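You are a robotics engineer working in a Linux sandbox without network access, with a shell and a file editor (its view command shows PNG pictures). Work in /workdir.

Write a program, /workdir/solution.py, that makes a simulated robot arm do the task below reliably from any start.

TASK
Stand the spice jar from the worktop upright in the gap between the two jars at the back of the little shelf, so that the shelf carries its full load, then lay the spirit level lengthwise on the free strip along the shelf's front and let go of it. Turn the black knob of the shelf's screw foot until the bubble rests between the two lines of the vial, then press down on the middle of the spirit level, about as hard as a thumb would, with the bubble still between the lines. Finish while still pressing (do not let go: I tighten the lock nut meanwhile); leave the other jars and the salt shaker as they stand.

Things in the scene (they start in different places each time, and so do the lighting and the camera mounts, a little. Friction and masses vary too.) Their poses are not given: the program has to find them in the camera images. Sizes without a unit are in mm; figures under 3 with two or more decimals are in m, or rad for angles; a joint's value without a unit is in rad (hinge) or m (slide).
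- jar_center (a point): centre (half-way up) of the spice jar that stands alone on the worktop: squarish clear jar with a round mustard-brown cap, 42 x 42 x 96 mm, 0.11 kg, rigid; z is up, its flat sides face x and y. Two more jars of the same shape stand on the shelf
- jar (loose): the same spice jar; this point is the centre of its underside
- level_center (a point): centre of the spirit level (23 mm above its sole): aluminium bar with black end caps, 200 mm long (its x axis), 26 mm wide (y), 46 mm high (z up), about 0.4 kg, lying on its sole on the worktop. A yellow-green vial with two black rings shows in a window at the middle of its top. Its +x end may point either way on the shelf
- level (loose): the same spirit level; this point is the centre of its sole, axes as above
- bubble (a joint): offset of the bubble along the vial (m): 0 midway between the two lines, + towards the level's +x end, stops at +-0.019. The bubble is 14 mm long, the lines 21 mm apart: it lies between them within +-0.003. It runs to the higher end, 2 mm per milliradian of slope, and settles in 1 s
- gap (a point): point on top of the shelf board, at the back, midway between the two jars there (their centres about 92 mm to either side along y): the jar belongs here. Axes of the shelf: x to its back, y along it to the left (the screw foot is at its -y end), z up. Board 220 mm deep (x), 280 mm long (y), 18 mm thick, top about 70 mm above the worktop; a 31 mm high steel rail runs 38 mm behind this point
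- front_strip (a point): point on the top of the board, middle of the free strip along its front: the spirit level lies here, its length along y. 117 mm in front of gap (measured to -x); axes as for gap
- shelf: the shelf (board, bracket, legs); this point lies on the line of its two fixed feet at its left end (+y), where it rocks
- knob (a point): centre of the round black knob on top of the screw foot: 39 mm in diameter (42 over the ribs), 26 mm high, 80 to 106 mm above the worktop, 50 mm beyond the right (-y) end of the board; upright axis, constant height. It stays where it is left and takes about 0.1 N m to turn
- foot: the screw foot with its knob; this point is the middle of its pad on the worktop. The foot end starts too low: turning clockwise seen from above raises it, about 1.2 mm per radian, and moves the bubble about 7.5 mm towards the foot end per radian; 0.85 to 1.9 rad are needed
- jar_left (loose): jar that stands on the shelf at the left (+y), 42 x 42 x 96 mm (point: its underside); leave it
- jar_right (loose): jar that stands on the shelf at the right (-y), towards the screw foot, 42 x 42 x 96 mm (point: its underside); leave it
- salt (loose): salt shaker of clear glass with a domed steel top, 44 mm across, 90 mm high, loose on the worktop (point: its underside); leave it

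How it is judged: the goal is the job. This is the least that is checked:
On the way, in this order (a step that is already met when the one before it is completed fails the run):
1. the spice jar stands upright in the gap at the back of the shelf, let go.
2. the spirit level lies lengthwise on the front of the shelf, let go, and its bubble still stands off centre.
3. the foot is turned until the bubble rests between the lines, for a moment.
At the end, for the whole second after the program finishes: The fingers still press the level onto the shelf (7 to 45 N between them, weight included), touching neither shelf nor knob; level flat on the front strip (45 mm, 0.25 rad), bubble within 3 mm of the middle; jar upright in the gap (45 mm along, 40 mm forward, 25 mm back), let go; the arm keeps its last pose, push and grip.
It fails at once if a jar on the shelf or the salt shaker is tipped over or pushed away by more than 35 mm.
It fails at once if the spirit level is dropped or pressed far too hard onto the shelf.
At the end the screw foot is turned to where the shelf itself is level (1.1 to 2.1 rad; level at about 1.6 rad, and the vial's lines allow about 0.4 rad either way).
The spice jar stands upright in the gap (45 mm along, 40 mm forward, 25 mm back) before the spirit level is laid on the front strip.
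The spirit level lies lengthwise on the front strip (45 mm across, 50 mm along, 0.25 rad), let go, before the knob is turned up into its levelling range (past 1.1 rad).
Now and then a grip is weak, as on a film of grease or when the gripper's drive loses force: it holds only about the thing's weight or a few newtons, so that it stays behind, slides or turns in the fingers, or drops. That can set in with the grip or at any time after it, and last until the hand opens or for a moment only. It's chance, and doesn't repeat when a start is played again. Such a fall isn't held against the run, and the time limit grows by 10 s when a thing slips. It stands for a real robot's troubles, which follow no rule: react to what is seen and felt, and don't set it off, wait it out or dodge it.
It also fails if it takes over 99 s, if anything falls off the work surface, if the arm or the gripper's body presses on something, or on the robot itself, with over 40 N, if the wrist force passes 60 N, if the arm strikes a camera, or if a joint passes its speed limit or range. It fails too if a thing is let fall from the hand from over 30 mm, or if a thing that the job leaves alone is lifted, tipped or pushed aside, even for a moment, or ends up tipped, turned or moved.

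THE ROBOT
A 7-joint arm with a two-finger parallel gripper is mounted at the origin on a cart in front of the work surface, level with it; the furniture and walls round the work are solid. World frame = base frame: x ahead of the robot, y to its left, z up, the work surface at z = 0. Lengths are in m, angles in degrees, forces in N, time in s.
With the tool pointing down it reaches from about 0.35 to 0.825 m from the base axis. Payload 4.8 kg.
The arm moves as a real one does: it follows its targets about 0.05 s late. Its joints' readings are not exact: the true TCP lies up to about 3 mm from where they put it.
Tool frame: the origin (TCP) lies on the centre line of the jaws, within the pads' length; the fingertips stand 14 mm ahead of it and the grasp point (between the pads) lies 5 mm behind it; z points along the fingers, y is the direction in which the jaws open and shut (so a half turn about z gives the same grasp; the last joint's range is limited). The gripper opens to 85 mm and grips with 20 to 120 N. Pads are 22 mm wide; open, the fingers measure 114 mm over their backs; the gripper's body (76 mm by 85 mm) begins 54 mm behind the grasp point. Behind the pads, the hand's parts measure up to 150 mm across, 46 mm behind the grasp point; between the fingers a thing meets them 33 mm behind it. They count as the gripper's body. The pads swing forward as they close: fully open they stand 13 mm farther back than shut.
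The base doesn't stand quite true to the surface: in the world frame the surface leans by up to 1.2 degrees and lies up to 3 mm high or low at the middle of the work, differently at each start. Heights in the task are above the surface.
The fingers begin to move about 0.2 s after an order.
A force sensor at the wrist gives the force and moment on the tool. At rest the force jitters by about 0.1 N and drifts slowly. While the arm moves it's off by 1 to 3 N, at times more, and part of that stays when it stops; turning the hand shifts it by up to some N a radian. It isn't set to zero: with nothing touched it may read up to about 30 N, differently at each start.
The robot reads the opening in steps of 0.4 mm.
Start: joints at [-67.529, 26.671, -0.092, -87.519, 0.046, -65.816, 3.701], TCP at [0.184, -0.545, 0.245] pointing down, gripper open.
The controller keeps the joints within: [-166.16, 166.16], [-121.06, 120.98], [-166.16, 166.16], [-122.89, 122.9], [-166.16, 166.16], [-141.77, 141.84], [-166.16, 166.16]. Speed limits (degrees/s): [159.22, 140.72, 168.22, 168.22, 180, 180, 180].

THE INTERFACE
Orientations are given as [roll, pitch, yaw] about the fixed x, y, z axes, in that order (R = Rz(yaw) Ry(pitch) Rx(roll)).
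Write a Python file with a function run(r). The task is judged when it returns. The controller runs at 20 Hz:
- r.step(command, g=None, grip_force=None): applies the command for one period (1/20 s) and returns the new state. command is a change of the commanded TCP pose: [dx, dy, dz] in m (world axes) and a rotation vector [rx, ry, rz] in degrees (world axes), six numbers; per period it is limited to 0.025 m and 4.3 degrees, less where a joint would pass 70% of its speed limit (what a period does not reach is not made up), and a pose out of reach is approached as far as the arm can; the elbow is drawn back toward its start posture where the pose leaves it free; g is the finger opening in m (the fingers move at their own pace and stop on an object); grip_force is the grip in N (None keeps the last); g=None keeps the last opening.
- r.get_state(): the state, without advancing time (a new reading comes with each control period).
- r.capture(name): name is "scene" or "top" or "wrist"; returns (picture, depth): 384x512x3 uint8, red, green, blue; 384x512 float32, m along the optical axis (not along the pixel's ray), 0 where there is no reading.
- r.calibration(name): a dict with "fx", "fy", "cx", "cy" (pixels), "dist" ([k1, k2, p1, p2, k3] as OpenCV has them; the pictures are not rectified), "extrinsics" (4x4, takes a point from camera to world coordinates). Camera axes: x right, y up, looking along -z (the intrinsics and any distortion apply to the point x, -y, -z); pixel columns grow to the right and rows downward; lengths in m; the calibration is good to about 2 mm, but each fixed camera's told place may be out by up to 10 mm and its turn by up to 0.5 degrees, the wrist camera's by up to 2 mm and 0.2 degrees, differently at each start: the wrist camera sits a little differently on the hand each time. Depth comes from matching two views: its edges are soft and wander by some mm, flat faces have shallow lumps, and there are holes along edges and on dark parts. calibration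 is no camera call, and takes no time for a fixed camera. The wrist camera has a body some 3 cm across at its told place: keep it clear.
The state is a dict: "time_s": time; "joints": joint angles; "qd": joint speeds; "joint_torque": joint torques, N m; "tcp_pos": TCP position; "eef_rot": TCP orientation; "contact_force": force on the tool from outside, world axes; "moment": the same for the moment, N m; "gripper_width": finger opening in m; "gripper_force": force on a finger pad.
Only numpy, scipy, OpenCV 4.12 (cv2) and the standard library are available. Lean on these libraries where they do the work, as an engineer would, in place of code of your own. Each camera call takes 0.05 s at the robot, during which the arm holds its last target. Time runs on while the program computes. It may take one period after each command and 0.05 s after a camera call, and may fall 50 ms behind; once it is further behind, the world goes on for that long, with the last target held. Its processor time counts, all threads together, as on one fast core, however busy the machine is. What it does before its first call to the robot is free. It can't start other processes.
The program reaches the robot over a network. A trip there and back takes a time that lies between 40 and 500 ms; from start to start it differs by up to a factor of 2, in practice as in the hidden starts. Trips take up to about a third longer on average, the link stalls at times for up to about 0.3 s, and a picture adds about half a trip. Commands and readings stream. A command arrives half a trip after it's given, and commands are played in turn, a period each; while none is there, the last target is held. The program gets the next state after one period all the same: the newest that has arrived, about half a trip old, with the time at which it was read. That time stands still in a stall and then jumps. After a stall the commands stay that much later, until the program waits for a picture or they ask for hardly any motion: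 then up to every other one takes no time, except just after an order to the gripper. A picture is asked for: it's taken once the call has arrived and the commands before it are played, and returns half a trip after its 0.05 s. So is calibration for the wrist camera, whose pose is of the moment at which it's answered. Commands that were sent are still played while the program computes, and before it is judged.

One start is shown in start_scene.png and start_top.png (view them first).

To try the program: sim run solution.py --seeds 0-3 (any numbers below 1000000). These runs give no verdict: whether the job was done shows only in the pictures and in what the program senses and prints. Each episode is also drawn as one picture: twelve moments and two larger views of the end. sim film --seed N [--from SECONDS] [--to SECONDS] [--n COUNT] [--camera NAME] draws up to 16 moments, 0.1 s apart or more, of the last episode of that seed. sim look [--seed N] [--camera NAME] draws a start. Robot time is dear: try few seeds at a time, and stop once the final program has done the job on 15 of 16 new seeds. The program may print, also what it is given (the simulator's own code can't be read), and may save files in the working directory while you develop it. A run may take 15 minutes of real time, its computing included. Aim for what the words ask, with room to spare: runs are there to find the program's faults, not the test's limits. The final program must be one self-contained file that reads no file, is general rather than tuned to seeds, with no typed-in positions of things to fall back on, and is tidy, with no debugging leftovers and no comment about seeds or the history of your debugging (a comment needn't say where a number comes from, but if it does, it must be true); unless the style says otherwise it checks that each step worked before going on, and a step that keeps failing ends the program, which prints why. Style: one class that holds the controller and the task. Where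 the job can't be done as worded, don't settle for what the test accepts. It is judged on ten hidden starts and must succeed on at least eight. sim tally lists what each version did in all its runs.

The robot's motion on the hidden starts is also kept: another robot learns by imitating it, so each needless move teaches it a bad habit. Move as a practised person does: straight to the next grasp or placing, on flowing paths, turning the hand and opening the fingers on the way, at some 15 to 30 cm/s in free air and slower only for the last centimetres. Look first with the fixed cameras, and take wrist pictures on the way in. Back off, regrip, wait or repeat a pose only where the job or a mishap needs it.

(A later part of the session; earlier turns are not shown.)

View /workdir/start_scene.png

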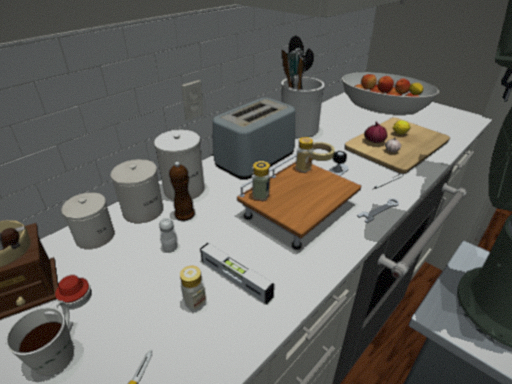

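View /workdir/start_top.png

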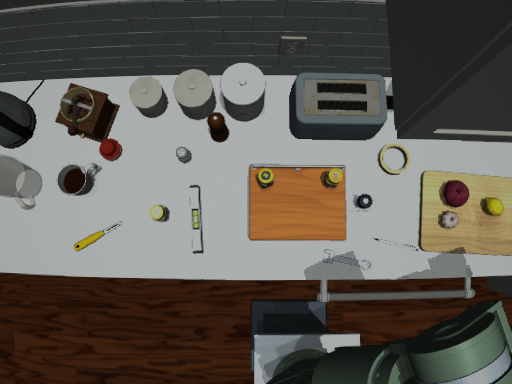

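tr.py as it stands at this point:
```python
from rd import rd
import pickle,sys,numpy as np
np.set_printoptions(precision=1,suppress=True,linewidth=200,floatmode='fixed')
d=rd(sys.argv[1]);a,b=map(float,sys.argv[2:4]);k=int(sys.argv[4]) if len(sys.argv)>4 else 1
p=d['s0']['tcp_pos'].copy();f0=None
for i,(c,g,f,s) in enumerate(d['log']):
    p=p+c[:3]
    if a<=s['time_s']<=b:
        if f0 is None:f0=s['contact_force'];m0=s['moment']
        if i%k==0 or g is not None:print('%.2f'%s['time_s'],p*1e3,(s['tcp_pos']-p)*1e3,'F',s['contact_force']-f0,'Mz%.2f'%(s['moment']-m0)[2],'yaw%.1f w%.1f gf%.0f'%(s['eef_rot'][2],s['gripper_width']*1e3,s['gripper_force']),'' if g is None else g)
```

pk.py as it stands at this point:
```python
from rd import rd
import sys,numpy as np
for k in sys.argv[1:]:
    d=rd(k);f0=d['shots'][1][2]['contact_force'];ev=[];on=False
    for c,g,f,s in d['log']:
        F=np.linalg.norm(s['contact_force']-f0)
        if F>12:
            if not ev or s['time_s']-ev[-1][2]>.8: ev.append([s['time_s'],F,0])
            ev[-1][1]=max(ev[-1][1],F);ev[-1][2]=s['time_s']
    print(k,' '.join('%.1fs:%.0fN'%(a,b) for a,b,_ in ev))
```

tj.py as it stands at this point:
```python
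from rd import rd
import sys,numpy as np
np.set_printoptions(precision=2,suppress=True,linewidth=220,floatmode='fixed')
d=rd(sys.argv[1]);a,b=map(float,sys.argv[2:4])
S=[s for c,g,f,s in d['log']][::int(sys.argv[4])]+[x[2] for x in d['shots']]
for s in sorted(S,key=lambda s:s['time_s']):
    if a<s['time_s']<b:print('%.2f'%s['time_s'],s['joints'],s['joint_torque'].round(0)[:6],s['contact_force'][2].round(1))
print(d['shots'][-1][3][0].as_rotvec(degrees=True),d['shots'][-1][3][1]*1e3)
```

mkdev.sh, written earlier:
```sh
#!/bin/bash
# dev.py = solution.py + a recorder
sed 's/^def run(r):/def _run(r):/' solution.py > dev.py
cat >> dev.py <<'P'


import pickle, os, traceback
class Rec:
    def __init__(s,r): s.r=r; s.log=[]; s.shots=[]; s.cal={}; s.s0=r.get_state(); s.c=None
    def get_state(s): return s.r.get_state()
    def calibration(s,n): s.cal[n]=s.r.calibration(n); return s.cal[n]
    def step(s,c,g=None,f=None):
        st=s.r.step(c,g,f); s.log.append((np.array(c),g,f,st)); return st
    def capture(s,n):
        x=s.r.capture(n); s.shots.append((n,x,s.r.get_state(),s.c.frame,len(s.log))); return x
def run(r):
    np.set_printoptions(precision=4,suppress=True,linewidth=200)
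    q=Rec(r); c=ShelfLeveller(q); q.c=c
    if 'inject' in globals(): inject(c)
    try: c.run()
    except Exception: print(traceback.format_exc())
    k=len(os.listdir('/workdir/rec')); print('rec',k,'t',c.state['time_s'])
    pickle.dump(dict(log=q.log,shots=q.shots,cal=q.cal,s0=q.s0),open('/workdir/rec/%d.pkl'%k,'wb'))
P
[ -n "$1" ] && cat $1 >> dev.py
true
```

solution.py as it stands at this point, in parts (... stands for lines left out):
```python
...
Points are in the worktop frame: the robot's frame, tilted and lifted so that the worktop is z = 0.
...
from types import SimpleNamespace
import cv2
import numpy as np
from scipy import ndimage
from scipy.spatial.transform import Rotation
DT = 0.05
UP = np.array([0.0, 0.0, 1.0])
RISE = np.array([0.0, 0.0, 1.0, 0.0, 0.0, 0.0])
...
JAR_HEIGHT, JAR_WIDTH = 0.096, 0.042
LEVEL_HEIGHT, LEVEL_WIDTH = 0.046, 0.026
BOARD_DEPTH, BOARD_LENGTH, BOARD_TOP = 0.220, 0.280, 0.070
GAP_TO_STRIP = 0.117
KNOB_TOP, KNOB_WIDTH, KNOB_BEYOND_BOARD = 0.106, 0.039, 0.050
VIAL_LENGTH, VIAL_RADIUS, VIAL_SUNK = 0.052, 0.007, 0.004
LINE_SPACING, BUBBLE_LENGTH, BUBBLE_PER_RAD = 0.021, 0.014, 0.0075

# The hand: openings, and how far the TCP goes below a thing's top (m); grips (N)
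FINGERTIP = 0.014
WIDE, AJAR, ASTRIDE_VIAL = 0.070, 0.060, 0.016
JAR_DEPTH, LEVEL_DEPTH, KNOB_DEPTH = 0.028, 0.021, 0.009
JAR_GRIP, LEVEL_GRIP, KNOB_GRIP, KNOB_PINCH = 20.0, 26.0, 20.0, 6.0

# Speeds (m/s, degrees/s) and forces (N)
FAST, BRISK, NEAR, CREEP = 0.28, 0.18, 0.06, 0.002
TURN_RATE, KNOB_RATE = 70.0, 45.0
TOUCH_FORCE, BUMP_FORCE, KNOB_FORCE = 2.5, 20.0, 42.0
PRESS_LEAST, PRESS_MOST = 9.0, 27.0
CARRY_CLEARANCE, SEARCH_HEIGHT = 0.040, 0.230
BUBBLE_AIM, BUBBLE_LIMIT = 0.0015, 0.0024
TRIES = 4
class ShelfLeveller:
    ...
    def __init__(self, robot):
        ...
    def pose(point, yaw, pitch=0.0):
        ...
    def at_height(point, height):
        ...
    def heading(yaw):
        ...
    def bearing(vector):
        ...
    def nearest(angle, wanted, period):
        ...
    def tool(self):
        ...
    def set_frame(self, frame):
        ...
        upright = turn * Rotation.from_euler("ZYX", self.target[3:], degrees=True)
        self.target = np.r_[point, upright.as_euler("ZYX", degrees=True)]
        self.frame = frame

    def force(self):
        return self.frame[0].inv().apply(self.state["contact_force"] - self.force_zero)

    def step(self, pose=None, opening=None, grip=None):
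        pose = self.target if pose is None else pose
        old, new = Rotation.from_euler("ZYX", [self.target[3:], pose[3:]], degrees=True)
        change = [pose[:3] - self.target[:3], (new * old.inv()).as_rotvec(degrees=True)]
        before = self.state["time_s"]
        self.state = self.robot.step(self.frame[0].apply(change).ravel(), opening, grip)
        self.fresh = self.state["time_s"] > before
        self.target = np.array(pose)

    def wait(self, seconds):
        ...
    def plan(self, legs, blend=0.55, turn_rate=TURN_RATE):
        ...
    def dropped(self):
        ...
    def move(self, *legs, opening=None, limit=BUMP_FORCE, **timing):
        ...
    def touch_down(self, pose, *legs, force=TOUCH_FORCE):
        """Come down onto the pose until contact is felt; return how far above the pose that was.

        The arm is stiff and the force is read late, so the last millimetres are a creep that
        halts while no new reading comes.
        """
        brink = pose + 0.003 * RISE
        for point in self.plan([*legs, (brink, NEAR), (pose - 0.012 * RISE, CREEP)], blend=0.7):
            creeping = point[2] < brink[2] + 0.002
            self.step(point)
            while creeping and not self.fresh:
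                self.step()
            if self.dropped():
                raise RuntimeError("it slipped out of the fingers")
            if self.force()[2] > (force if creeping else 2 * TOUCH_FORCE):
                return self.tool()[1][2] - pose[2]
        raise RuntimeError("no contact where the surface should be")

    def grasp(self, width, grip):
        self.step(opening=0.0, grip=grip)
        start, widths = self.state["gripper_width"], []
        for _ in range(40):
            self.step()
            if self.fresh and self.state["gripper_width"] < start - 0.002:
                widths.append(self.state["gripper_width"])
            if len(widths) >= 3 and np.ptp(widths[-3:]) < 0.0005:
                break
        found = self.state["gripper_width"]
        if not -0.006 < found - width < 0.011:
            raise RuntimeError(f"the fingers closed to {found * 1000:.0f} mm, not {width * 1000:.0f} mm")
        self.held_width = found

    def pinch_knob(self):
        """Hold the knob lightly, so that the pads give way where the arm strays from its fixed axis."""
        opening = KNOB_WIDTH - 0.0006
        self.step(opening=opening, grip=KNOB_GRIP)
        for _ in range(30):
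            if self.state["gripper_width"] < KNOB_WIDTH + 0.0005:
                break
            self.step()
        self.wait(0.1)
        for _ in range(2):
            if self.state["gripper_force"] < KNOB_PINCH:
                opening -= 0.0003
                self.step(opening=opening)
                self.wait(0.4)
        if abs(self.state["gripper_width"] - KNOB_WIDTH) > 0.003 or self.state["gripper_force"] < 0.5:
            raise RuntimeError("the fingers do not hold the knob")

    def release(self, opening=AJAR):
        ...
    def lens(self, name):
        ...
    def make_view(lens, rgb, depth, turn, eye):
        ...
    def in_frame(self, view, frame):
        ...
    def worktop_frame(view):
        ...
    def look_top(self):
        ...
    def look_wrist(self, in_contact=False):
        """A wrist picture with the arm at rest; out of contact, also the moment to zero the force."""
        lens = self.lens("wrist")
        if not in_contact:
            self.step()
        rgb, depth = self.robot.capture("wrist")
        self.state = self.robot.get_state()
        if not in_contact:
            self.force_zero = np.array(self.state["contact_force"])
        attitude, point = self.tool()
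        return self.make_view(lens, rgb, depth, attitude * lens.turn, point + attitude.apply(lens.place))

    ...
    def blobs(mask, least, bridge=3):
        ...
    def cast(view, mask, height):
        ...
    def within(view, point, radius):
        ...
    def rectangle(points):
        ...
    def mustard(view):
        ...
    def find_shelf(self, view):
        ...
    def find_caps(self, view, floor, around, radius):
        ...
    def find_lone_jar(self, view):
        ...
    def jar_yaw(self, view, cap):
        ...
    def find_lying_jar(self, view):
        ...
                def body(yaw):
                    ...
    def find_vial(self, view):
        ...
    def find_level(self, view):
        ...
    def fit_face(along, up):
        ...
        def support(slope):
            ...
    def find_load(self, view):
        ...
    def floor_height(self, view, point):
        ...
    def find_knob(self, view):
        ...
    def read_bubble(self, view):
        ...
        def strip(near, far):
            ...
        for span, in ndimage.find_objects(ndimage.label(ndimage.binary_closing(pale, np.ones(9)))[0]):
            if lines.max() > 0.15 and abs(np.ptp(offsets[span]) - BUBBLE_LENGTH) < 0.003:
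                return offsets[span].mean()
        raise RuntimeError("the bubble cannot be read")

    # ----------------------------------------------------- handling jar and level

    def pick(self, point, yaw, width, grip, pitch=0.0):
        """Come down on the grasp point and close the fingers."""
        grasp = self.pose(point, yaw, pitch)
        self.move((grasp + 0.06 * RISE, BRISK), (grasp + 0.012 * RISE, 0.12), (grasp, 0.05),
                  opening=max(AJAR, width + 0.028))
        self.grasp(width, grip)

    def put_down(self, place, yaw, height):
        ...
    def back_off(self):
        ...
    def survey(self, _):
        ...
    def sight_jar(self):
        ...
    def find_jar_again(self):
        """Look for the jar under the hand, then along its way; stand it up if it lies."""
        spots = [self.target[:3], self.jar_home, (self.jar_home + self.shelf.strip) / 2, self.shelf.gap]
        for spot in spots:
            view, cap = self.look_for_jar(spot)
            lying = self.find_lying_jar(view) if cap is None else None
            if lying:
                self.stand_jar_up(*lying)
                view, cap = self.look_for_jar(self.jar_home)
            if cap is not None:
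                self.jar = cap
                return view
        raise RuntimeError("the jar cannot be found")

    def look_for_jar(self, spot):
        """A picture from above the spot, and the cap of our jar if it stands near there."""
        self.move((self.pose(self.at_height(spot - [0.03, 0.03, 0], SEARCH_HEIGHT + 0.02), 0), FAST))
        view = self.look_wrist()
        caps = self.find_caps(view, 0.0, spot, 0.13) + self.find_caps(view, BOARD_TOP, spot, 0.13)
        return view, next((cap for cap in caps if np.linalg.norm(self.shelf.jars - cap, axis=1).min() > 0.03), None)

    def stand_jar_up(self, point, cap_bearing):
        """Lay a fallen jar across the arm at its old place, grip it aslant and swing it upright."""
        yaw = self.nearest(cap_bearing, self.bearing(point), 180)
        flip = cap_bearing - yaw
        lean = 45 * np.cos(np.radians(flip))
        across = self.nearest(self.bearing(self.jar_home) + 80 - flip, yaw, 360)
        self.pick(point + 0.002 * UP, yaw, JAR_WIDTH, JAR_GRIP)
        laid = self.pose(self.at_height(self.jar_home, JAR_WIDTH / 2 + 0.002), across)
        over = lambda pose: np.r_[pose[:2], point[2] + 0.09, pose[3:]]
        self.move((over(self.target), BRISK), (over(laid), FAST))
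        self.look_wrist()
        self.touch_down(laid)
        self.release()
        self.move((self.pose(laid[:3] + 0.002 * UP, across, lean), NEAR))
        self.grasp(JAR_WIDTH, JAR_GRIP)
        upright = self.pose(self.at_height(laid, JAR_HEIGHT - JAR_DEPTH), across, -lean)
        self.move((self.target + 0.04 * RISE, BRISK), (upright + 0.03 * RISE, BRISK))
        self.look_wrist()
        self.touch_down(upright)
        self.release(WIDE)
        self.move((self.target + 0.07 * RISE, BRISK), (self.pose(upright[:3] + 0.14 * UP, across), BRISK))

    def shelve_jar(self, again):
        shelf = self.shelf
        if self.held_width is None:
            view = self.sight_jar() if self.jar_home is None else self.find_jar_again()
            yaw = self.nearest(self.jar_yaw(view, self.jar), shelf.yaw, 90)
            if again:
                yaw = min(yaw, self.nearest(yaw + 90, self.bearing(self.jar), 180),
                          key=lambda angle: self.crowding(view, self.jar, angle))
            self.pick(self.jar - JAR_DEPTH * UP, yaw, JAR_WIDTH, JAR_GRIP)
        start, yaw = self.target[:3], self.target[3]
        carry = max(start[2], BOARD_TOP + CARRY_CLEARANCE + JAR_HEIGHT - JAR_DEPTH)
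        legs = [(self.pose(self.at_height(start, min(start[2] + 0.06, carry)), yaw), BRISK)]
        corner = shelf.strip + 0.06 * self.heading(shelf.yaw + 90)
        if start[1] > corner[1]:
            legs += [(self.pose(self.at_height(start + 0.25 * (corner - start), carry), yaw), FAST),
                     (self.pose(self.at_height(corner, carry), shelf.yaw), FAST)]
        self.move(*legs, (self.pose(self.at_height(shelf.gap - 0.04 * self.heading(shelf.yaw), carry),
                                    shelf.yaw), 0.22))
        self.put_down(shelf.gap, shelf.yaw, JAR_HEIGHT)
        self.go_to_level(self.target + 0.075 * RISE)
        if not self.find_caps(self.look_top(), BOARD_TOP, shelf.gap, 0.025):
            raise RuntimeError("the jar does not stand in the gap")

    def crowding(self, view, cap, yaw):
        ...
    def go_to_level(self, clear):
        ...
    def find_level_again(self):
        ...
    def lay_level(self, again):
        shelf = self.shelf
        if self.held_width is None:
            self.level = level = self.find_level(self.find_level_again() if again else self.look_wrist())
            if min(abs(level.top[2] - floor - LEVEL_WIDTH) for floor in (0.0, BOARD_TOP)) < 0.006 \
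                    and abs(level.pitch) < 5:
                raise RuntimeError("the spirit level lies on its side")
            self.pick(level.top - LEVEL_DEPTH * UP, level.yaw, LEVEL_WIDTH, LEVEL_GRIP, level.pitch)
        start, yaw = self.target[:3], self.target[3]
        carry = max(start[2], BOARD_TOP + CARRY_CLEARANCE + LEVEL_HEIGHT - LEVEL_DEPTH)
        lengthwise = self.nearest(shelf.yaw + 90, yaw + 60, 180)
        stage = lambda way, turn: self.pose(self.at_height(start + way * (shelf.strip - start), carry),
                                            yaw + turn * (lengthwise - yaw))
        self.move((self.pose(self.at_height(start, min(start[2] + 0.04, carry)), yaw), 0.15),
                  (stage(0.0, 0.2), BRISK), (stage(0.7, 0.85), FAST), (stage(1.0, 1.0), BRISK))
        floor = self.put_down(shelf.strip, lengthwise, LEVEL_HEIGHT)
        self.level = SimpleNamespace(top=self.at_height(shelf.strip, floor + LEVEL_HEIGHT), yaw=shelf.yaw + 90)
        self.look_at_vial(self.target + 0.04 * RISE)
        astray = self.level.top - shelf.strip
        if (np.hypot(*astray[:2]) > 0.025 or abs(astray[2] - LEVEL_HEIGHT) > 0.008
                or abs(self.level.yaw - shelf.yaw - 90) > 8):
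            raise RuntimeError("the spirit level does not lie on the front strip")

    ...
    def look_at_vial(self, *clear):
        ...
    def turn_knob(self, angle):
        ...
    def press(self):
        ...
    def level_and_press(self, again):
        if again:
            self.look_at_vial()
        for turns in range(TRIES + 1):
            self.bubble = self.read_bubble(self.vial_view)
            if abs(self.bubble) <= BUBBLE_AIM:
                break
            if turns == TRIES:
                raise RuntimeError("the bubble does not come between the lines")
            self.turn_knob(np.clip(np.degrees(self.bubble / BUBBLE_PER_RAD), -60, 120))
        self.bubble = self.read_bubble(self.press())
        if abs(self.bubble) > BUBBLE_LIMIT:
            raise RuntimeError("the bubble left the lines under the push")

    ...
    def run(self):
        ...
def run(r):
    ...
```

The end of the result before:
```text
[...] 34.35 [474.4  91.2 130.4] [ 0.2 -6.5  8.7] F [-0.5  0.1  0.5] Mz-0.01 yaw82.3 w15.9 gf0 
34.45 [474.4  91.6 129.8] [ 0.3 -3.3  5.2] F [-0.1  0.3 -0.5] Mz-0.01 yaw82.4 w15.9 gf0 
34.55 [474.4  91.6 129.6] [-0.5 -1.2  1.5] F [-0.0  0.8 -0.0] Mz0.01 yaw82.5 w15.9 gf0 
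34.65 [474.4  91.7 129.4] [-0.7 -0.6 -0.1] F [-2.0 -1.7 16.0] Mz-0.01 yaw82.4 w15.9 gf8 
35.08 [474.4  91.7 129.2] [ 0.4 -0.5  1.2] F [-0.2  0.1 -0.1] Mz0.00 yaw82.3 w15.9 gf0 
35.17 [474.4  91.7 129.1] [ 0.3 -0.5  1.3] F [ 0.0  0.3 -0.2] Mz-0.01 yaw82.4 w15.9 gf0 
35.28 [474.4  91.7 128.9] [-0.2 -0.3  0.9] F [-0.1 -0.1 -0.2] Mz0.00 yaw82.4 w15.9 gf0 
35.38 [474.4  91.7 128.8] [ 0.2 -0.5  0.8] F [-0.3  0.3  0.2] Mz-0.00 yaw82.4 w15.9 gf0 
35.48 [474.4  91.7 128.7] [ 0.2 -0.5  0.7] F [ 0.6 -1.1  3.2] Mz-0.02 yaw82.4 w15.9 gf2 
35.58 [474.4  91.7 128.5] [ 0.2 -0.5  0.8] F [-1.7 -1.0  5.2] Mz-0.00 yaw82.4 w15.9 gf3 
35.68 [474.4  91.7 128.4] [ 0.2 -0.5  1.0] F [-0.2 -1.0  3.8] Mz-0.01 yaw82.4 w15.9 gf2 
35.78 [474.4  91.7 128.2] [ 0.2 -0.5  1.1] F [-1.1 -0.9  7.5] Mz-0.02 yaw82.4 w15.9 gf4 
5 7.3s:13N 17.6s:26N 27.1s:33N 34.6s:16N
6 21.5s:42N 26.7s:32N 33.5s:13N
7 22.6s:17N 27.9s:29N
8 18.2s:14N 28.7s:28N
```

```bash
cd /workdir; python3 - <<'E'
exec(open('ed.py').read())
rep("JAR_GRIP, LEVEL_GRIP, KNOB_GRIP, KNOB_PINCH = 20.0, 26.0, 20.0, 6.0","GRIP, KNOB_PINCH = 20.0, 6.0")
s=s.replace(", JAR_GRIP","").replace(", LEVEL_GRIP","").replace("grip=KNOB_GRIP","grip=GRIP")
rep("def grasp(self, width, grip):\n        self.step(opening=0.0, grip=grip)","def grasp(self, width):\n        self.step(opening=0.0, grip=GRIP)")
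rep("width, grip, pitch","width, pitch");rep("self.grasp(width, grip)","self.grasp(width)")
rep("brink = pose + 0.003 * RISE","brink = pose + 0.0035 * RISE")
rep("np.clip(np.degrees(self.bubble / BUBBLE_PER_RAD), -60, 120)","np.clip(KNOB_SLIP * np.degrees(self.bubble / BUBBLE_PER_RAD), -60, 120)")
rep("TRIES = 4","KNOB_SLIP = 1.04  # the lightly pinched knob turns a little less than the hand\nTRIES = 4")
rep('''    def step(self, pose''','''    def zero_force(self):
        self.force_zero = np.array(self.state["contact_force"])

    def step(self, pose''')
rep('''        if not in_contact:
            self.force_zero = np.array(self.state["contact_force"])''','''        if not in_contact:
            self.zero_force()''')
repf('stand_jar_up','    def shelve_jar','''    def stand_jar_up(self, point, cap_bearing):
        """Lay a fallen jar across the arm at its old place, grip it aslant and swing it upright."""
        yaw = self.nearest(cap_bearing, self.bearing(point), 180)
        flip = cap_bearing - yaw
        lean = 45 * np.cos(np.radians(flip))
        across = self.bearing(self.jar_home) + self.nearest(80 - flip, 0, 360)
        laid = self.pose(self.at_height(self.jar_home, JAR_WIDTH / 2 + 0.002), across)
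        upright = self.pose(self.at_height(laid, JAR_HEIGHT - JAR_DEPTH), across, -lean)

        self.pick(point + 0.002 * UP, yaw, JAR_WIDTH)
        self.move((self.target + 0.11 * RISE, BRISK), (self.pose(self.at_height(laid, point[2] + 0.11), across), FAST),
                  (laid + 0.03 * RISE, BRISK))
        self.zero_force()
        self.touch_down(laid)
        self.release()
        self.move((self.pose(laid[:3] + 0.002 * UP, across, lean), NEAR))
        self.grasp(JAR_WIDTH)
        self.move((self.target + 0.04 * RISE, BRISK), (upright + 0.03 * RISE, BRISK))
        self.zero_force()
        self.touch_down(upright)
        self.release(WIDE)
        self.move((self.target + 0.07 * RISE, BRISK), (self.pose(upright[:3] + 0.14 * UP, across), BRISK))

''')
save()
E
cat > inj2.py <<'E'
def inject(c):
    pick=c.pick
    def knock(point,yaw,*a):
        c.pick=pick
        ang=20 if point[0]<.49 else 150
        d=c.heading(ang); y=c.nearest(ang,40,180); p=c.at_height(point,.098)
        c.move((c.pose(p-.05*d+.06*UP,y),.2),(c.pose(p-.05*d,y),.1),opening=0.0)
        c.move((c.pose(p+.02*d,y),.08),(c.pose(p+.02*d+.05*UP,y),.1))
        raise RuntimeError('knocked')
    c.pick=knock
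E
./mkdev.sh inj2.py; sim run dev.py --seeds 0-1
```

```text
seed 0: ran (68.94 s)
  peaks (forces smoothed over 0.04 s; joint_speed as a share of its limit): {'wrist_N': 41.7, 'joint_speed': 0.53}
  printed:
    rec 9
    8.1 s, shelving the jar: knocked
      10.5 find_lying_jar (array([0.5588, 0.4809, 0.021 ]), 18.220172882080078)  
      19.3 touch_down 0.0004 [-0.5  0.7  4.5] 
      24.6 touch_down 0.0105 [-0.5 -0.   2.5] 
      35.0 find_load [-0.612   0.0276]  
      36.9 touch_down 0.0012 [-0.2 -1.   6.8] 
      44.6 find_load [0.0293 0.0199]  
      47.1 touch_down 0.0012 [-3.4  2.2  9.7] 
      48.7 read_bubble 0.008  
      51.9 pinch_knob None [ 4.4 -0.4 13.8] 9.80314426124096
    53.1 s, levelling the shelf: the hand met too much resistance
      55.7 read_bubble 0.006  
      59.0 pinch_knob None [ 2.6  0.2 11.3] 9.268287867307663
      63.3 read_bubble 0.0004  
      67.0 touch_down 0.0002 [0.3 1.3 9.2] 
      67.6 read_bubble 0.0003  
    Done: pressing with 21 N, bubble +0.3 mm off centre.
seed 1: ran (61.99 s, 0.05 s of it while the program computed)
  peaks (forces smoothed over 0.04 s; joint_speed as a share of its limit): {'wrist_N': 31.52, 'joint_speed': 0.48}
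  printed:
    rec 10
    8.4 s, shelving the jar: knocked
      11.1 find_lying_jar (array([0.4309, 0.4662, 0.021 ]), 165.85040283203125)  
      16.9 touch_down 0.0138 [1.9 0.7 2.9] 
      24.0 touch_down 0.0002 [-0.3 -1.2  9.1] 
      32.9 find_load [-0.8168  0.0281]  
      35.5 touch_down 0.0008 [0.  0.2 3.3] 
      43.4 find_load [0.0854 0.0199]  
      45.9 touch_down 0.0011 [-0.1 -0.1  2.7] 
      47.5 read_bubble 0.0121  
      50.9 pinch_knob None [-0.   0.3 10. ] 9.252370744943619
      56.9 read_bubble 0.0006  
      59.9 touch_down 0.0009 [-1.4  0.1  5.8] 
      60.6 read_bubble 0.0001  
    Done: pressing with 15 N, bubble +0.1 mm off centre.
seed 0 drawn, picture: /workdir/pics/film_24_0.png
seed 1 drawn, picture: /workdir/pics/film_24_1.png
2 run
```

```bash
cd /workdir; sim film --seed 0 --from 8 --to 32 --n 16; python3 tr.py 9 51.5 53.5; python3 tr.py 9 23 25.4 3; python3 tr.py 10 15.5 18 3;python3 pk.py 9 10; ls -t pics | head -2
```

```text
picture: /workdir/pics/part_1_0.png
51.52 [ 487.6 -138.2   98.5] [-0.4 -0.2 -0.4] F [0.0 0.0 0.0] Mz0.00 yaw78.1 w59.9 gf0 
51.58 [ 487.6 -138.2   98.5] [-0.3 -0.2 -0.5] F [ 0.2  0.1 -0.0] Mz0.00 yaw78.1 w59.9 gf0 
51.62 [ 487.6 -138.2   98.5] [-0.4 -0.1 -0.5] F [ 0.1 -0.1  0.1] Mz-0.00 yaw78.1 w59.9 gf0 
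51.67 [ 487.6 -138.2   98.5] [-0.4 -0.1 -0.5] F [ 0.0 -0.1 -0.1] Mz0.00 yaw78.1 w58.5 gf0 
51.73 [ 487.6 -138.2   98.5] [-0.4 -0.0 -0.6] F [-0.1 -0.2 -0.0] Mz-0.01 yaw78.1 w51.8 gf0 
51.77 [ 487.6 -138.2   98.5] [-0.5  0.0 -0.6] F [ 0.1 -0.3 -0.3] Mz0.00 yaw78.1 w44.4 gf0 
51.83 [ 487.6 -138.2   98.5] [ 0.5 -0.1 -0.5] F [13.1 -3.3 11.4] Mz-0.03 yaw78.1 w38.9 gf7 
51.88 [ 487.6 -138.2   98.5] [ 0.8 -0.2 -0.6] F [ 4.4 -1.9 12.6] Mz-0.01 yaw78.1 w38.5 gf10 
51.93 [ 487.6 -138.2   98.5] [ 0.8 -0.2 -0.6] F [ 4.4 -1.0 13.7] Mz-0.00 yaw78.1 w38.5 gf10 
51.98 [ 487.6 -138.2   98.5] [ 0.8 -0.2 -0.6] F [ 4.1 -1.0 14.6] Mz0.00 yaw78.1 w38.5 gf10 
52.02 [ 487.6 -138.2   98.5] [ 0.8 -0.2 -0.6] F [ 3.5 -1.3 15.6] Mz-0.01 yaw78.1 w38.5 gf10 
52.08 [ 487.6 -138.2   98.5] [ 0.8 -0.2 -0.6] F [ 3.0 -1.4 16.6] Mz-0.00 yaw78.1 w38.5 gf10 
52.12 [ 487.6 -138.2   98.5] [ 0.8 -0.2 -0.7] F [ 2.4 -1.5 17.9] Mz-0.00 yaw78.1 w38.5 gf10 
52.17 [ 487.6 -138.2   98.5] [ 0.8 -0.2 -0.7] F [ 2.6 -1.6 15.5] Mz0.03 yaw78.0 w38.5 gf10 
52.23 [ 487.6 -138.2   98.5] [ 0.8 -0.2 -0.7] F [ 2.3 -1.2 15.3] Mz0.08 yaw78.0 w38.5 gf10 
52.27 [ 487.6 -138.2   98.5] [ 0.8 -0.2 -0.7] F [ 2.2 -1.5 15.4] Mz0.08 yaw77.9 w38.5 gf10 
52.33 [ 487.6 -138.2   98.5] [ 0.8 -0.2 -0.7] F [ 2.1 -1.7 15.4] Mz0.08 yaw77.7 w38.5 gf10 
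52.38 [ 487.6 -138.2   98.5] [ 0.8 -0.2 -0.7] F [ 2.4 -1.9 15.3] Mz0.09 yaw77.4 w38.5 gf10 
52.42 [ 487.6 -138.2   98.5] [ 0.8 -0.2 -0.7] F [ 2.2 -2.0 16.1] Mz0.08 yaw77.0 w38.5 gf10 
52.48 [ 487.6 -138.2   98.5] [ 0.8 -0.3 -0.7] F [ 4.6  2.4 14.3] Mz0.09 yaw76.4 w38.5 gf10 
52.52 [ 487.6 -138.2   98.5] [ 0.6 -0.3 -0.6] F [10.5  0.6  8.7] Mz0.05 yaw75.6 w38.5 gf10 
52.58 [ 487.6 -138.2   98.5] [ 0.4 -0.2 -0.4] F [20.2 -1.4 -1.0] Mz0.02 yaw74.5 w38.5 gf10 
52.63 [ 487.6 -138.2   98.5] [ 0.1 -0.2 -0.2] F [ 26.8  -3.3 -16.2] Mz-0.00 yaw73.1 w38.5 gf13 
52.67 [ 487.6 -138.2   98.5] [-0.1 -0.2 -0.1] F [ 32.9  -5.2 -24.7] Mz-0.02 yaw71.9 w38.5 gf16 
52.73 [ 487.6 -138.2   98.5] [-0.2 -0.1  0.0] F [ 33.5  -5.6 -28.3] Mz-0.03 yaw70.3 w38.5 gf17 
52.77 [ 487.6 -138.2   98.5] [-0.0 -0.3  0.2] F [ 28.0  -3.6 -23.4] Mz-0.03 yaw68.6 w38.5 gf14 0.06
52.83 [ 487.6 -138.2   98.5] [ 0.1 -0.5  0.3] F [ 21.6  -3.5 -13.4] Mz0.01 yaw66.7 w38.5 gf10 
52.88 [ 487.6 -138.2   98.5] [ 0.1 -0.8  0.1] F [19.0  0.0 -3.8] Mz0.00 yaw65.5 w38.5 gf10 
52.93 [ 487.6 -138.2   98.5] [ 0.0 -1.0 -0.2] F [17.6 -0.6 13.8] Mz0.00 yaw65.4 w38.5 gf11 
52.98 [ 487.6 -138.2   98.5] [ 0.0 -1.0 -0.2] F [17.3 -0.4 14.1] Mz0.03 yaw65.3 w38.5 gf12 
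53.02 [ 487.6 -138.2   98.5] [-0.2 -1.0 -0.3] F [4.2 1.3 2.7] Mz0.03 yaw65.3 w40.0 gf2 
53.08 [ 487.6 -138.2   98.5] [-0.8 -0.8 -0.3] F [-1.1  0.6  0.5] Mz-0.00 yaw65.2 w47.0 gf0 
53.12 [ 487.6 -138.2   98.5] [-1.1 -0.7 -0.4] F [-0.3  0.4  0.3] Mz-0.01 yaw65.2 w54.4 gf0 0.07
53.18 [ 487.6 -138.2   98.6] [-1.5 -0.2 -0.5] F [-0.4  0.4  0.4] Mz-0.00 yaw65.1 w59.9 gf0 
53.23 [ 487.6 -138.3   99.1] [-1.6  0.4 -1.1] F [ 0.2 -0.2 -0.0] Mz0.00 yaw65.1 w59.9 gf0 
53.27 [ 487.6 -138.3  100.3] [-1.6  1.1 -2.4] F [-0.4 -0.2  0.2] Mz0.01 yaw65.1 w59.9 gf0 
53.33 [ 487.6 -138.3  102.7] [-1.8  1.4 -4.8] F [-0.4  0.4  0.1] Mz0.00 yaw65.2 w59.9 gf0 
53.38 [ 487.6 -138.4  106.4] [-2.4  1.5 -8.5] F [-0.6  0.7 -0.3] Mz-0.01 yaw65.3 w61.4 gf0 
53.42 [ 487.6 -138.5  111.7] [ -3.4   1.8 -13.5] F [-0.6  0.6 -0.2] Mz0.01 yaw65.3 w68.1 gf0 
53.48 [ 487.6 -138.6  118.3] [ -4.1   1.9 -18.7] F [-1.6  0.1  0.4] Mz-0.01 yaw65.3 w69.9 gf0 
23.09 [475.6 452.8 103.6] [ 4.8 -0.8  3.9] F [-1.0 -0.8 -0.5] Mz0.01 yaw124.4 w40.3 gf21 
23.24 [475.6 452.8 106.5] [ 4.8 -2.7  6.7] F [-0.1 -0.9  0.3] Mz-0.05 yaw124.7 w40.3 gf21 
23.38 [475.6 452.8 107.6] [ 0.7 -6.4  3.1] F [ 0.3 -1.6 -0.4] Mz-0.06 yaw124.2 w40.3 gf21 
23.53 [475.6 452.7 107.7] [-0.3 -7.5 -2.4] F [ 0.9 -0.5 -2.4] Mz-0.08 yaw123.5 w40.3 gf21 
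23.68 [475.6 452.8 107.4] [-0.6 -4.0 -1.7] F [-1.6 -0.8 -1.0] Mz-0.10 yaw123.7 w40.3 gf21 
23.83 [475.6 452.8 105.1] [-1.2  0.4  3.9] F [ 0.9 -0.3 -0.7] Mz-0.10 yaw124.4 w40.3 gf21 
23.98 [475.6 452.9  99.5] [-0.3  0.2  9.6] F [ 0.3 -0.9 -0.9] Mz-0.11 yaw124.5 w40.3 gf21 
24.06 [475.6 453.0  91.6] [ 0.3 -0.4 17.2] F [ 0.2 -0.5 -1.3] Mz-0.10 yaw124.6 w40.3 gf21 
24.06 [475.6 453.1  85.0] [ 0.3 -0.5 23.8] F [ 0.2 -0.5 -1.3] Mz-0.10 yaw124.6 w40.3 gf21 
24.43 [475.6 453.2  81.6] [-0.9 -0.8 13.1] F [-0.0 -1.1 -0.1] Mz-0.10 yaw124.1 w40.3 gf21 
24.58 [475.6 453.2  80.7] [ 0.1 -0.7  7.6] F [ 0.4 -0.5  0.1] Mz-0.10 yaw124.2 w40.3 gf21 
24.63 [475.6 453.2  80.7] [ 0.2 -0.7  5.2] F [ 0.3 -0.3 -1.0] Mz-0.09 yaw124.2 w40.3 gf21 0.07
24.73 [475.6 453.2  80.7] [-0.4 -0.7  1.3] F [-0.7 -1.0 -1.2] Mz-0.09 yaw124.0 w40.3 gf21 
24.88 [475.6 453.2  80.7] [-0.7 -0.4 -0.4] F [ 0.3 -0.4 -0.6] Mz-0.10 yaw124.0 w40.3 gf21 
25.04 [475.6 453.2  80.7] [-0.3 -0.4 -0.4] F [ 0.3 -0.8 -1.0] Mz-0.09 yaw124.0 w40.3 gf21 
25.18 [475.6 453.2  80.7] [-0.1 -0.3 -0.4] F [ 0.2 -0.8  0.6] Mz-0.11 yaw124.0 w53.3 gf0 
25.33 [475.6 453.2  82.5] [ 0.1 -0.3 -2.2] F [ 0.0 -0.7  0.5] Mz-0.09 yaw124.0 w69.9 gf0 
15.57 [518.6 445.2  99.7] [-4.8  4.7 34.4] F [-0.3 -1.1 -1.0] Mz0.00 yaw-56.0 w40.7 gf20 
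15.72 [518.2 445.2  75.2] [ 3.1  4.3 40.9] F [-0.5 -0.6 -1.7] Mz0.03 yaw-58.8 w40.7 gf20 
15.86 [517.9 445.3  60.5] [ 3.5  3.6 28.8] F [-1.1 -2.1 -1.5] Mz0.00 yaw-59.3 w40.7 gf20 
16.02 [517.9 445.3  57.0] [-1.9  0.4  4.7] F [-0.7 -2.0 -2.5] Mz0.02 yaw-59.3 w40.7 gf20 
16.17 [517.9 445.3  56.8] [-1.3 -0.9 -2.1] F [-0.3 -0.9 -0.8] Mz0.02 yaw-59.3 w40.7 gf20 
16.31 [517.8 445.3  55.4] [-0.5 -0.9 -0.6] F [-0.4 -1.2 -1.5] Mz0.02 yaw-59.3 w40.7 gf20 
16.47 [517.7 445.3  50.9] [ 0.3 -0.3  5.5] F [-0.5 -1.6 -1.8] Mz0.03 yaw-59.3 w40.7 gf20 
16.62 [517.6 445.3  43.4] [ 1.1  0.4 11.8] F [-0.2 -1.7 -1.5] Mz0.03 yaw-59.3 w40.7 gf20 
16.77 [517.5 445.3  36.0] [ 2.1  1.3 15.4] F [-0.2 -1.7 -0.9] Mz0.01 yaw-59.3 w40.7 gf20 
16.92 [517.4 445.3  31.6] [1.0 0.4 9.1] F [ 0.7 -1.8 -0.8] Mz-0.00 yaw-59.3 w40.7 gf20 
16.97 [517.4 445.3  31.6] [ 0.3 -0.2  5.2] F [-0.8 -2.6  0.1] Mz0.02 yaw-59.3 w40.7 gf20 0.06
17.07 [517.4 445.3  31.6] [-0.7 -1.1 -0.7] F [-1.2 -1.6 -2.2] Mz0.02 yaw-59.3 w40.7 gf20 
17.22 [517.4 445.3  31.6] [-1.0 -1.5 -2.6] F [-0.5 -1.4 -1.5] Mz0.02 yaw-59.3 w40.7 gf20 
17.37 [517.4 445.3  31.6] [-1.0 -1.5 -2.9] F [-0.4 -1.8 -0.7] Mz0.01 yaw-59.3 w56.2 gf0 
17.52 [517.4 445.3  31.5] [-0.5 -1.0 -1.1] F [-0.0 -1.5 -0.5] Mz0.02 yaw-59.3 w59.9 gf0 
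17.67 [517.4 445.3  31.1] [ 1.7 -1.6  1.3] F [-0.4 -2.2 -0.7] Mz0.00 yaw-59.6 w59.9 gf0 
17.82 [517.4 445.3  30.5] [ 2.4 -4.9  6.4] F [-0.1 -2.1 -1.5] Mz0.01 yaw-59.9 w59.9 gf0 
17.97 [517.3 445.3  29.9] [ 3.2 -3.0 10.9] F [ 0.6 -1.1  0.4] Mz0.01 yaw-59.7 w59.9 gf0 
9 21.5s:28N 32.0s:19N 37.0s:20N 42.1s:17N 47.2s:16N 51.8s:45N 59.4s:35N
10 19.0s:33N 24.1s:17N 35.9s:12N 46.0s:15N 51.1s:30N
part_1_0.png
film_24_1.png
```

View /workdir/pics/part_1_0.png

```bash
cd /workdir; python3 tj.py 9 51.0 53.1 1 | cut -c1-140;  python3 tj.py 10 50.4 52.2 2| cut -c1-140
```

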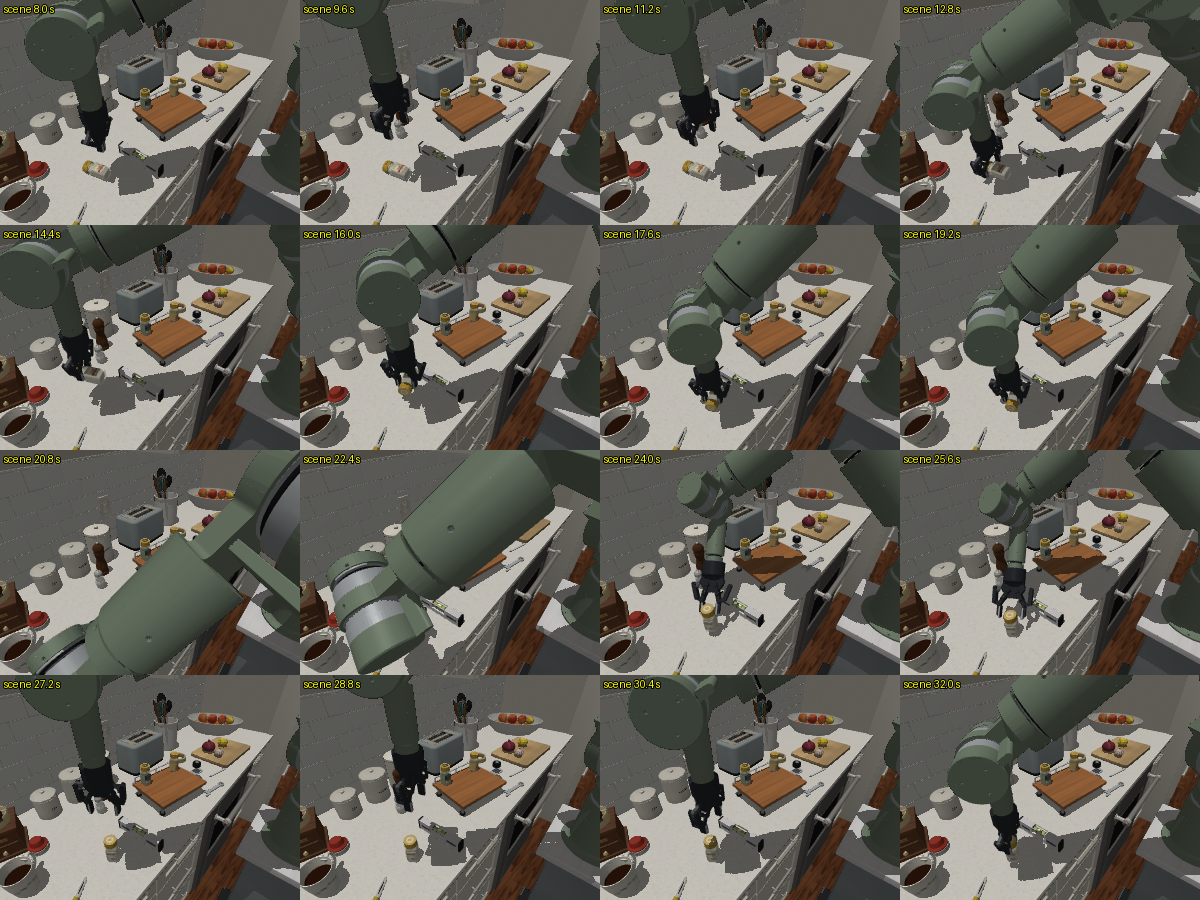

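```text
51.02 [  -8.53   30.84   -5.08 -104.16    4.91  -45.54  -94.40] [-25.00 -29.00  10.00  -9.00   7.00   6.00] -18.2
51.08 [  -8.57   30.87   -5.03 -104.28    4.95  -45.07  -94.43] [-23.00  -8.00   9.00  -6.00   7.00   6.00] -17.8
51.12 [  -8.61   30.96   -4.96 -104.45    4.98  -44.70  -94.46] [-22.00  -5.00   7.00  -2.00   7.00   6.00] -18.2
51.17 [  -8.65   31.13   -4.90 -104.60    5.00  -44.39  -94.48] [-22.00 -14.00   6.00   0.00   7.00   6.00] -18.2
51.23 [  -8.68   31.35   -4.85 -104.71    5.02  -44.15  -94.49] [-22.00 -30.00   6.00   1.00   7.00   6.00] -18.0
51.27 [  -8.71   31.58   -4.82 -104.77    5.03  -43.97  -94.50] [-22.00 -47.00   6.00   1.00   7.00   6.00] -17.6
51.33 [  -8.73   31.80   -4.79 -104.80    5.03  -43.83  -94.50] [-21.00 -61.00   6.00  -0.00   7.00   6.00] -18.0
51.38 [  -8.75   31.97   -4.77 -104.82    5.03  -43.75  -94.50] [-21.00 -69.00   7.00  -1.00   6.00   6.00] -18.4
51.43 [  -8.76   32.09   -4.75 -104.83    5.03  -43.69  -94.50] [-23.00 -71.00   8.00  -2.00   6.00   6.00] -18.7
51.48 [  -8.78   32.12   -4.73 -104.84    5.03  -43.66  -94.50] [-22.00 -68.00   7.00  -2.00   6.00   6.00] -18.6
51.52 [  -8.79   32.12   -4.71 -104.84    5.03  -43.66  -94.50] [-22.00 -71.00   6.00  -2.00   5.00   6.00] -18.3
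51.58 [  -8.80   32.12   -4.69 -104.84    5.03  -43.66  -94.50] [-22.00 -75.00   7.00  -2.00   5.00   6.00] -18.3
51.62 [  -8.81   32.12   -4.68 -104.85    5.03  -43.66  -94.50] [-22.00 -79.00   7.00  -2.00   4.00   6.00] -18.1
51.67 [  -8.82   32.12   -4.67 -104.85    5.03  -43.66  -94.50] [-22.00 -84.00   7.00  -2.00   3.00   6.00] -18.4
51.73 [  -8.83   32.12   -4.66 -104.86    5.03  -43.66  -94.50] [-22.00 -88.00   7.00  -2.00   3.00   6.00] -18.3
51.77 [  -8.83   32.12   -4.65 -104.86    5.03  -43.66  -94.50] [-22.00 -92.00   7.00  -2.00   2.00   6.00] -18.5
51.83 [  -8.84   32.11   -4.63 -104.85    5.02  -43.53  -94.50] [-22.00 -96.00   7.00  -3.00   1.00   1.00] -6.9
51.88 [  -8.85   32.11   -4.62 -104.86    5.02  -43.48  -94.50] [-22.00 -97.00   7.00  -3.00   1.00   2.00] -5.7
51.93 [  -8.86   32.11   -4.61 -104.86    5.02  -43.48  -94.50] [-22.00 -97.00   8.00  -3.00   1.00   2.00] -4.5
51.98 [  -8.87   32.11   -4.60 -104.86    5.02  -43.48  -94.50] [-22.00 -98.00   8.00  -3.00   0.00   2.00] -3.7
52.02 [  -8.88   32.11   -4.60 -104.86    5.02  -43.48  -94.50] [-22.00 -98.00   8.00  -4.00   0.00   2.00] -2.7
52.08 [  -8.89   32.11   -4.59 -104.86    5.02  -43.48  -94.50] [-23.00 -99.00   8.00  -4.00  -0.00   2.00] -1.7
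52.12 [  -8.90   32.11   -4.58 -104.86    5.02  -43.48  -94.50] [ -22.00 -100.00    8.00   -4.00   -0.00    2.00] -0.3
52.17 [  -8.91   32.11   -4.57 -104.86    5.02  -43.48  -94.48] [-21.00 -99.00   8.00  -4.00  -0.00   2.00] -2.8
52.23 [  -8.91   32.11   -4.57 -104.86    5.02  -43.48  -94.41] [-20.00 -98.00   7.00  -4.00  -0.00   2.00] -2.9
52.27 [  -8.91   32.11   -4.56 -104.86    5.02  -43.48  -94.29] [-16.00 -96.00   4.00  -3.00   1.00   2.00] -2.9
52.33 [  -8.91   32.11   -4.57 -104.86    5.02  -43.48  -94.10] [-10.00 -93.00  -1.00  -2.00   2.00   2.00] -2.9
52.38 [  -8.91   32.11   -4.56 -104.86    5.02  -43.48  -93.81] [ -1.00 -88.00  -9.00   1.00   3.00   1.00] -2.9
52.42 [  -8.91   32.11   -4.56 -104.86    5.02  -43.48  -93.40] [ 11.00 -81.00 -20.00   4.00   6.00   1.00] -2.1
52.48 [  -8.91   32.11   -4.58 -104.86    5.03  -43.48  -92.86] [ 25.00 -73.00 -28.00   8.00   9.00   1.00] -3.9
52.52 [  -8.87   32.11   -4.67 -104.85    5.17  -43.47  -92.17] [ 28.00 -62.00 -31.00  13.00   7.00   0.00] -9.5
52.58 [  -8.76   32.12   -4.85 -104.85    5.36  -43.46  -91.31] [ 27.00 -50.00 -31.00  19.00   7.00  -0.00] -19.3
52.63 [  -8.57   32.12   -5.14 -104.85    5.61  -43.41  -90.10] [ 26.00 -34.00 -32.00  28.00   7.00  -3.00] -34.4
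52.67 [  -8.39   32.14   -5.38 -104.85    5.81  -43.36  -89.10] [ 25.00 -29.00 -33.00  33.00   7.00  -5.00] -42.9
52.73 [  -8.15   32.19   -5.71 -104.79    6.07  -43.33  -87.75] [ 24.00 -29.00 -33.00  34.00   7.00  -6.00] -46.5
52.77 [  -7.88   32.29   -6.08 -104.68    6.35  -43.34  -86.27] [ 24.00 -31.00 -32.00  32.00   7.00  -7.00] -41.6
52.83 [  -7.59   32.41   -6.49 -104.54    6.67  -43.35  -84.66] [ 19.00 -36.00 -27.00  32.00   7.00  -8.00] -31.6
52.88 [  -7.35   32.53   -6.83 -104.44    6.92  -43.35  -83.69] [ -8.00 -63.00  -4.00  26.00   3.00  -8.00] -22.1
52.93 [  -7.30   32.60   -6.92 -104.40    6.94  -43.35  -83.57] [  0.00 -63.00  -7.00  25.00   3.00  -8.00] -4.4
52.98 [  -7.30   32.60   -6.92 -104.40    6.94  -43.35  -83.50] [ -5.00 -61.00  -2.00  24.00   2.00  -8.00] -4.1
53.02 [  -7.30   32.60   -6.92 -104.42    6.94  -43.37  -83.46] [ -9.00 -63.00   2.00  23.00   1.00  -8.00] -15.6
53.08 [  -7.30   32.60   -6.92 -104.42    6.94  -43.45  -83.40] [-12.00 -65.00   6.00  22.00  -1.00  -6.00] -17.8
[0.91 0.10 0.00] [-0.00  0.04  3.37]
50.43 [  -4.20   34.59   -3.23  -99.27    2.49  -47.30 -101.19] [-21.00 -57.00   7.00  -0.00   7.00   6.00] -4.1
50.53 [  -4.22   34.59   -3.20  -99.27    2.48  -47.29 -101.19] [-21.00 -57.00   7.00  -1.00   6.00   6.00] -4.2
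50.63 [  -4.24   34.59   -3.18  -99.28    2.49  -47.29 -101.19] [-21.00 -58.00   7.00  -1.00   6.00   6.00] -4.1
50.73 [  -4.26   34.59   -3.15  -99.29    2.49  -47.29 -101.19] [-21.00 -60.00   7.00  -1.00   5.00   6.00] -4.3
50.83 [  -4.28   34.59   -3.12  -99.30    2.48  -47.27 -101.19] [-21.00 -62.00   7.00  -1.00   5.00   5.00] -0.6
50.93 [  -4.29   34.59   -3.10  -99.30    2.48  -47.25 -101.15] [-22.00 -63.00   8.00  -2.00   4.00   5.00] 5.3
51.03 [  -4.31   34.59   -3.09  -99.30    2.48  -47.25 -101.15] [-22.00 -64.00   8.00  -2.00   4.00   5.00] 7.1
51.13 [  -4.33   34.59   -3.07  -99.30    2.48  -47.25 -101.15] [-21.00 -65.00   9.00  -3.00   3.00   5.00] 8.9
51.23 [  -4.34   34.59   -3.06  -99.30    2.48  -47.25 -101.09] [-20.00 -65.00   8.00  -3.00   3.00   5.00] 8.9
51.33 [  -4.34   34.59   -3.06  -99.30    2.48  -47.25 -100.90] [-15.00 -62.00   4.00  -1.00   4.00   5.00] 9.1
51.43 [  -4.34   34.59   -3.06  -99.30    2.48  -47.25 -100.42] [ -1.00 -54.00  -8.00   2.00   7.00   5.00] 9.3
51.53 [ -4.34  34.59  -3.09 -99.30   2.56 -47.25 -99.46] [ 25.00 -40.00 -25.00  10.00   9.00   4.00] 7.8
51.62 [ -4.24  34.61  -3.34 -99.29   2.90 -47.21 -98.05] [ 29.00 -29.00 -28.00  20.00   7.00   2.00] 4.4
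51.73 [ -3.86  34.72  -3.90 -99.26   3.36 -47.06 -95.67] [ 24.00 -23.00 -30.00  31.00   7.00  -3.00] 11.4
51.83 [ -3.35  34.91  -4.60 -99.05   3.92 -47.07 -92.82] [ 23.00 -25.00 -29.00  30.00   7.00  -4.00] 11.2
51.93 [ -2.78  35.18  -5.42 -98.81   4.57 -47.07 -89.47] [ 22.00 -31.00 -27.00  33.00   7.00  -6.00] 8.6
52.02 [ -2.23  35.46  -6.23 -98.57   5.21 -47.08 -86.09] [ 22.00 -36.00 -26.00  35.00   7.00  -9.00] 7.9
52.13 [ -1.57  35.79  -7.20 -98.28   5.99 -47.14 -81.90] [ 21.00 -39.00 -25.00  36.00   7.00  -9.00] 7.0
[0.08 1.09 0.00] [ 0.08 -0.01 13.06]
```

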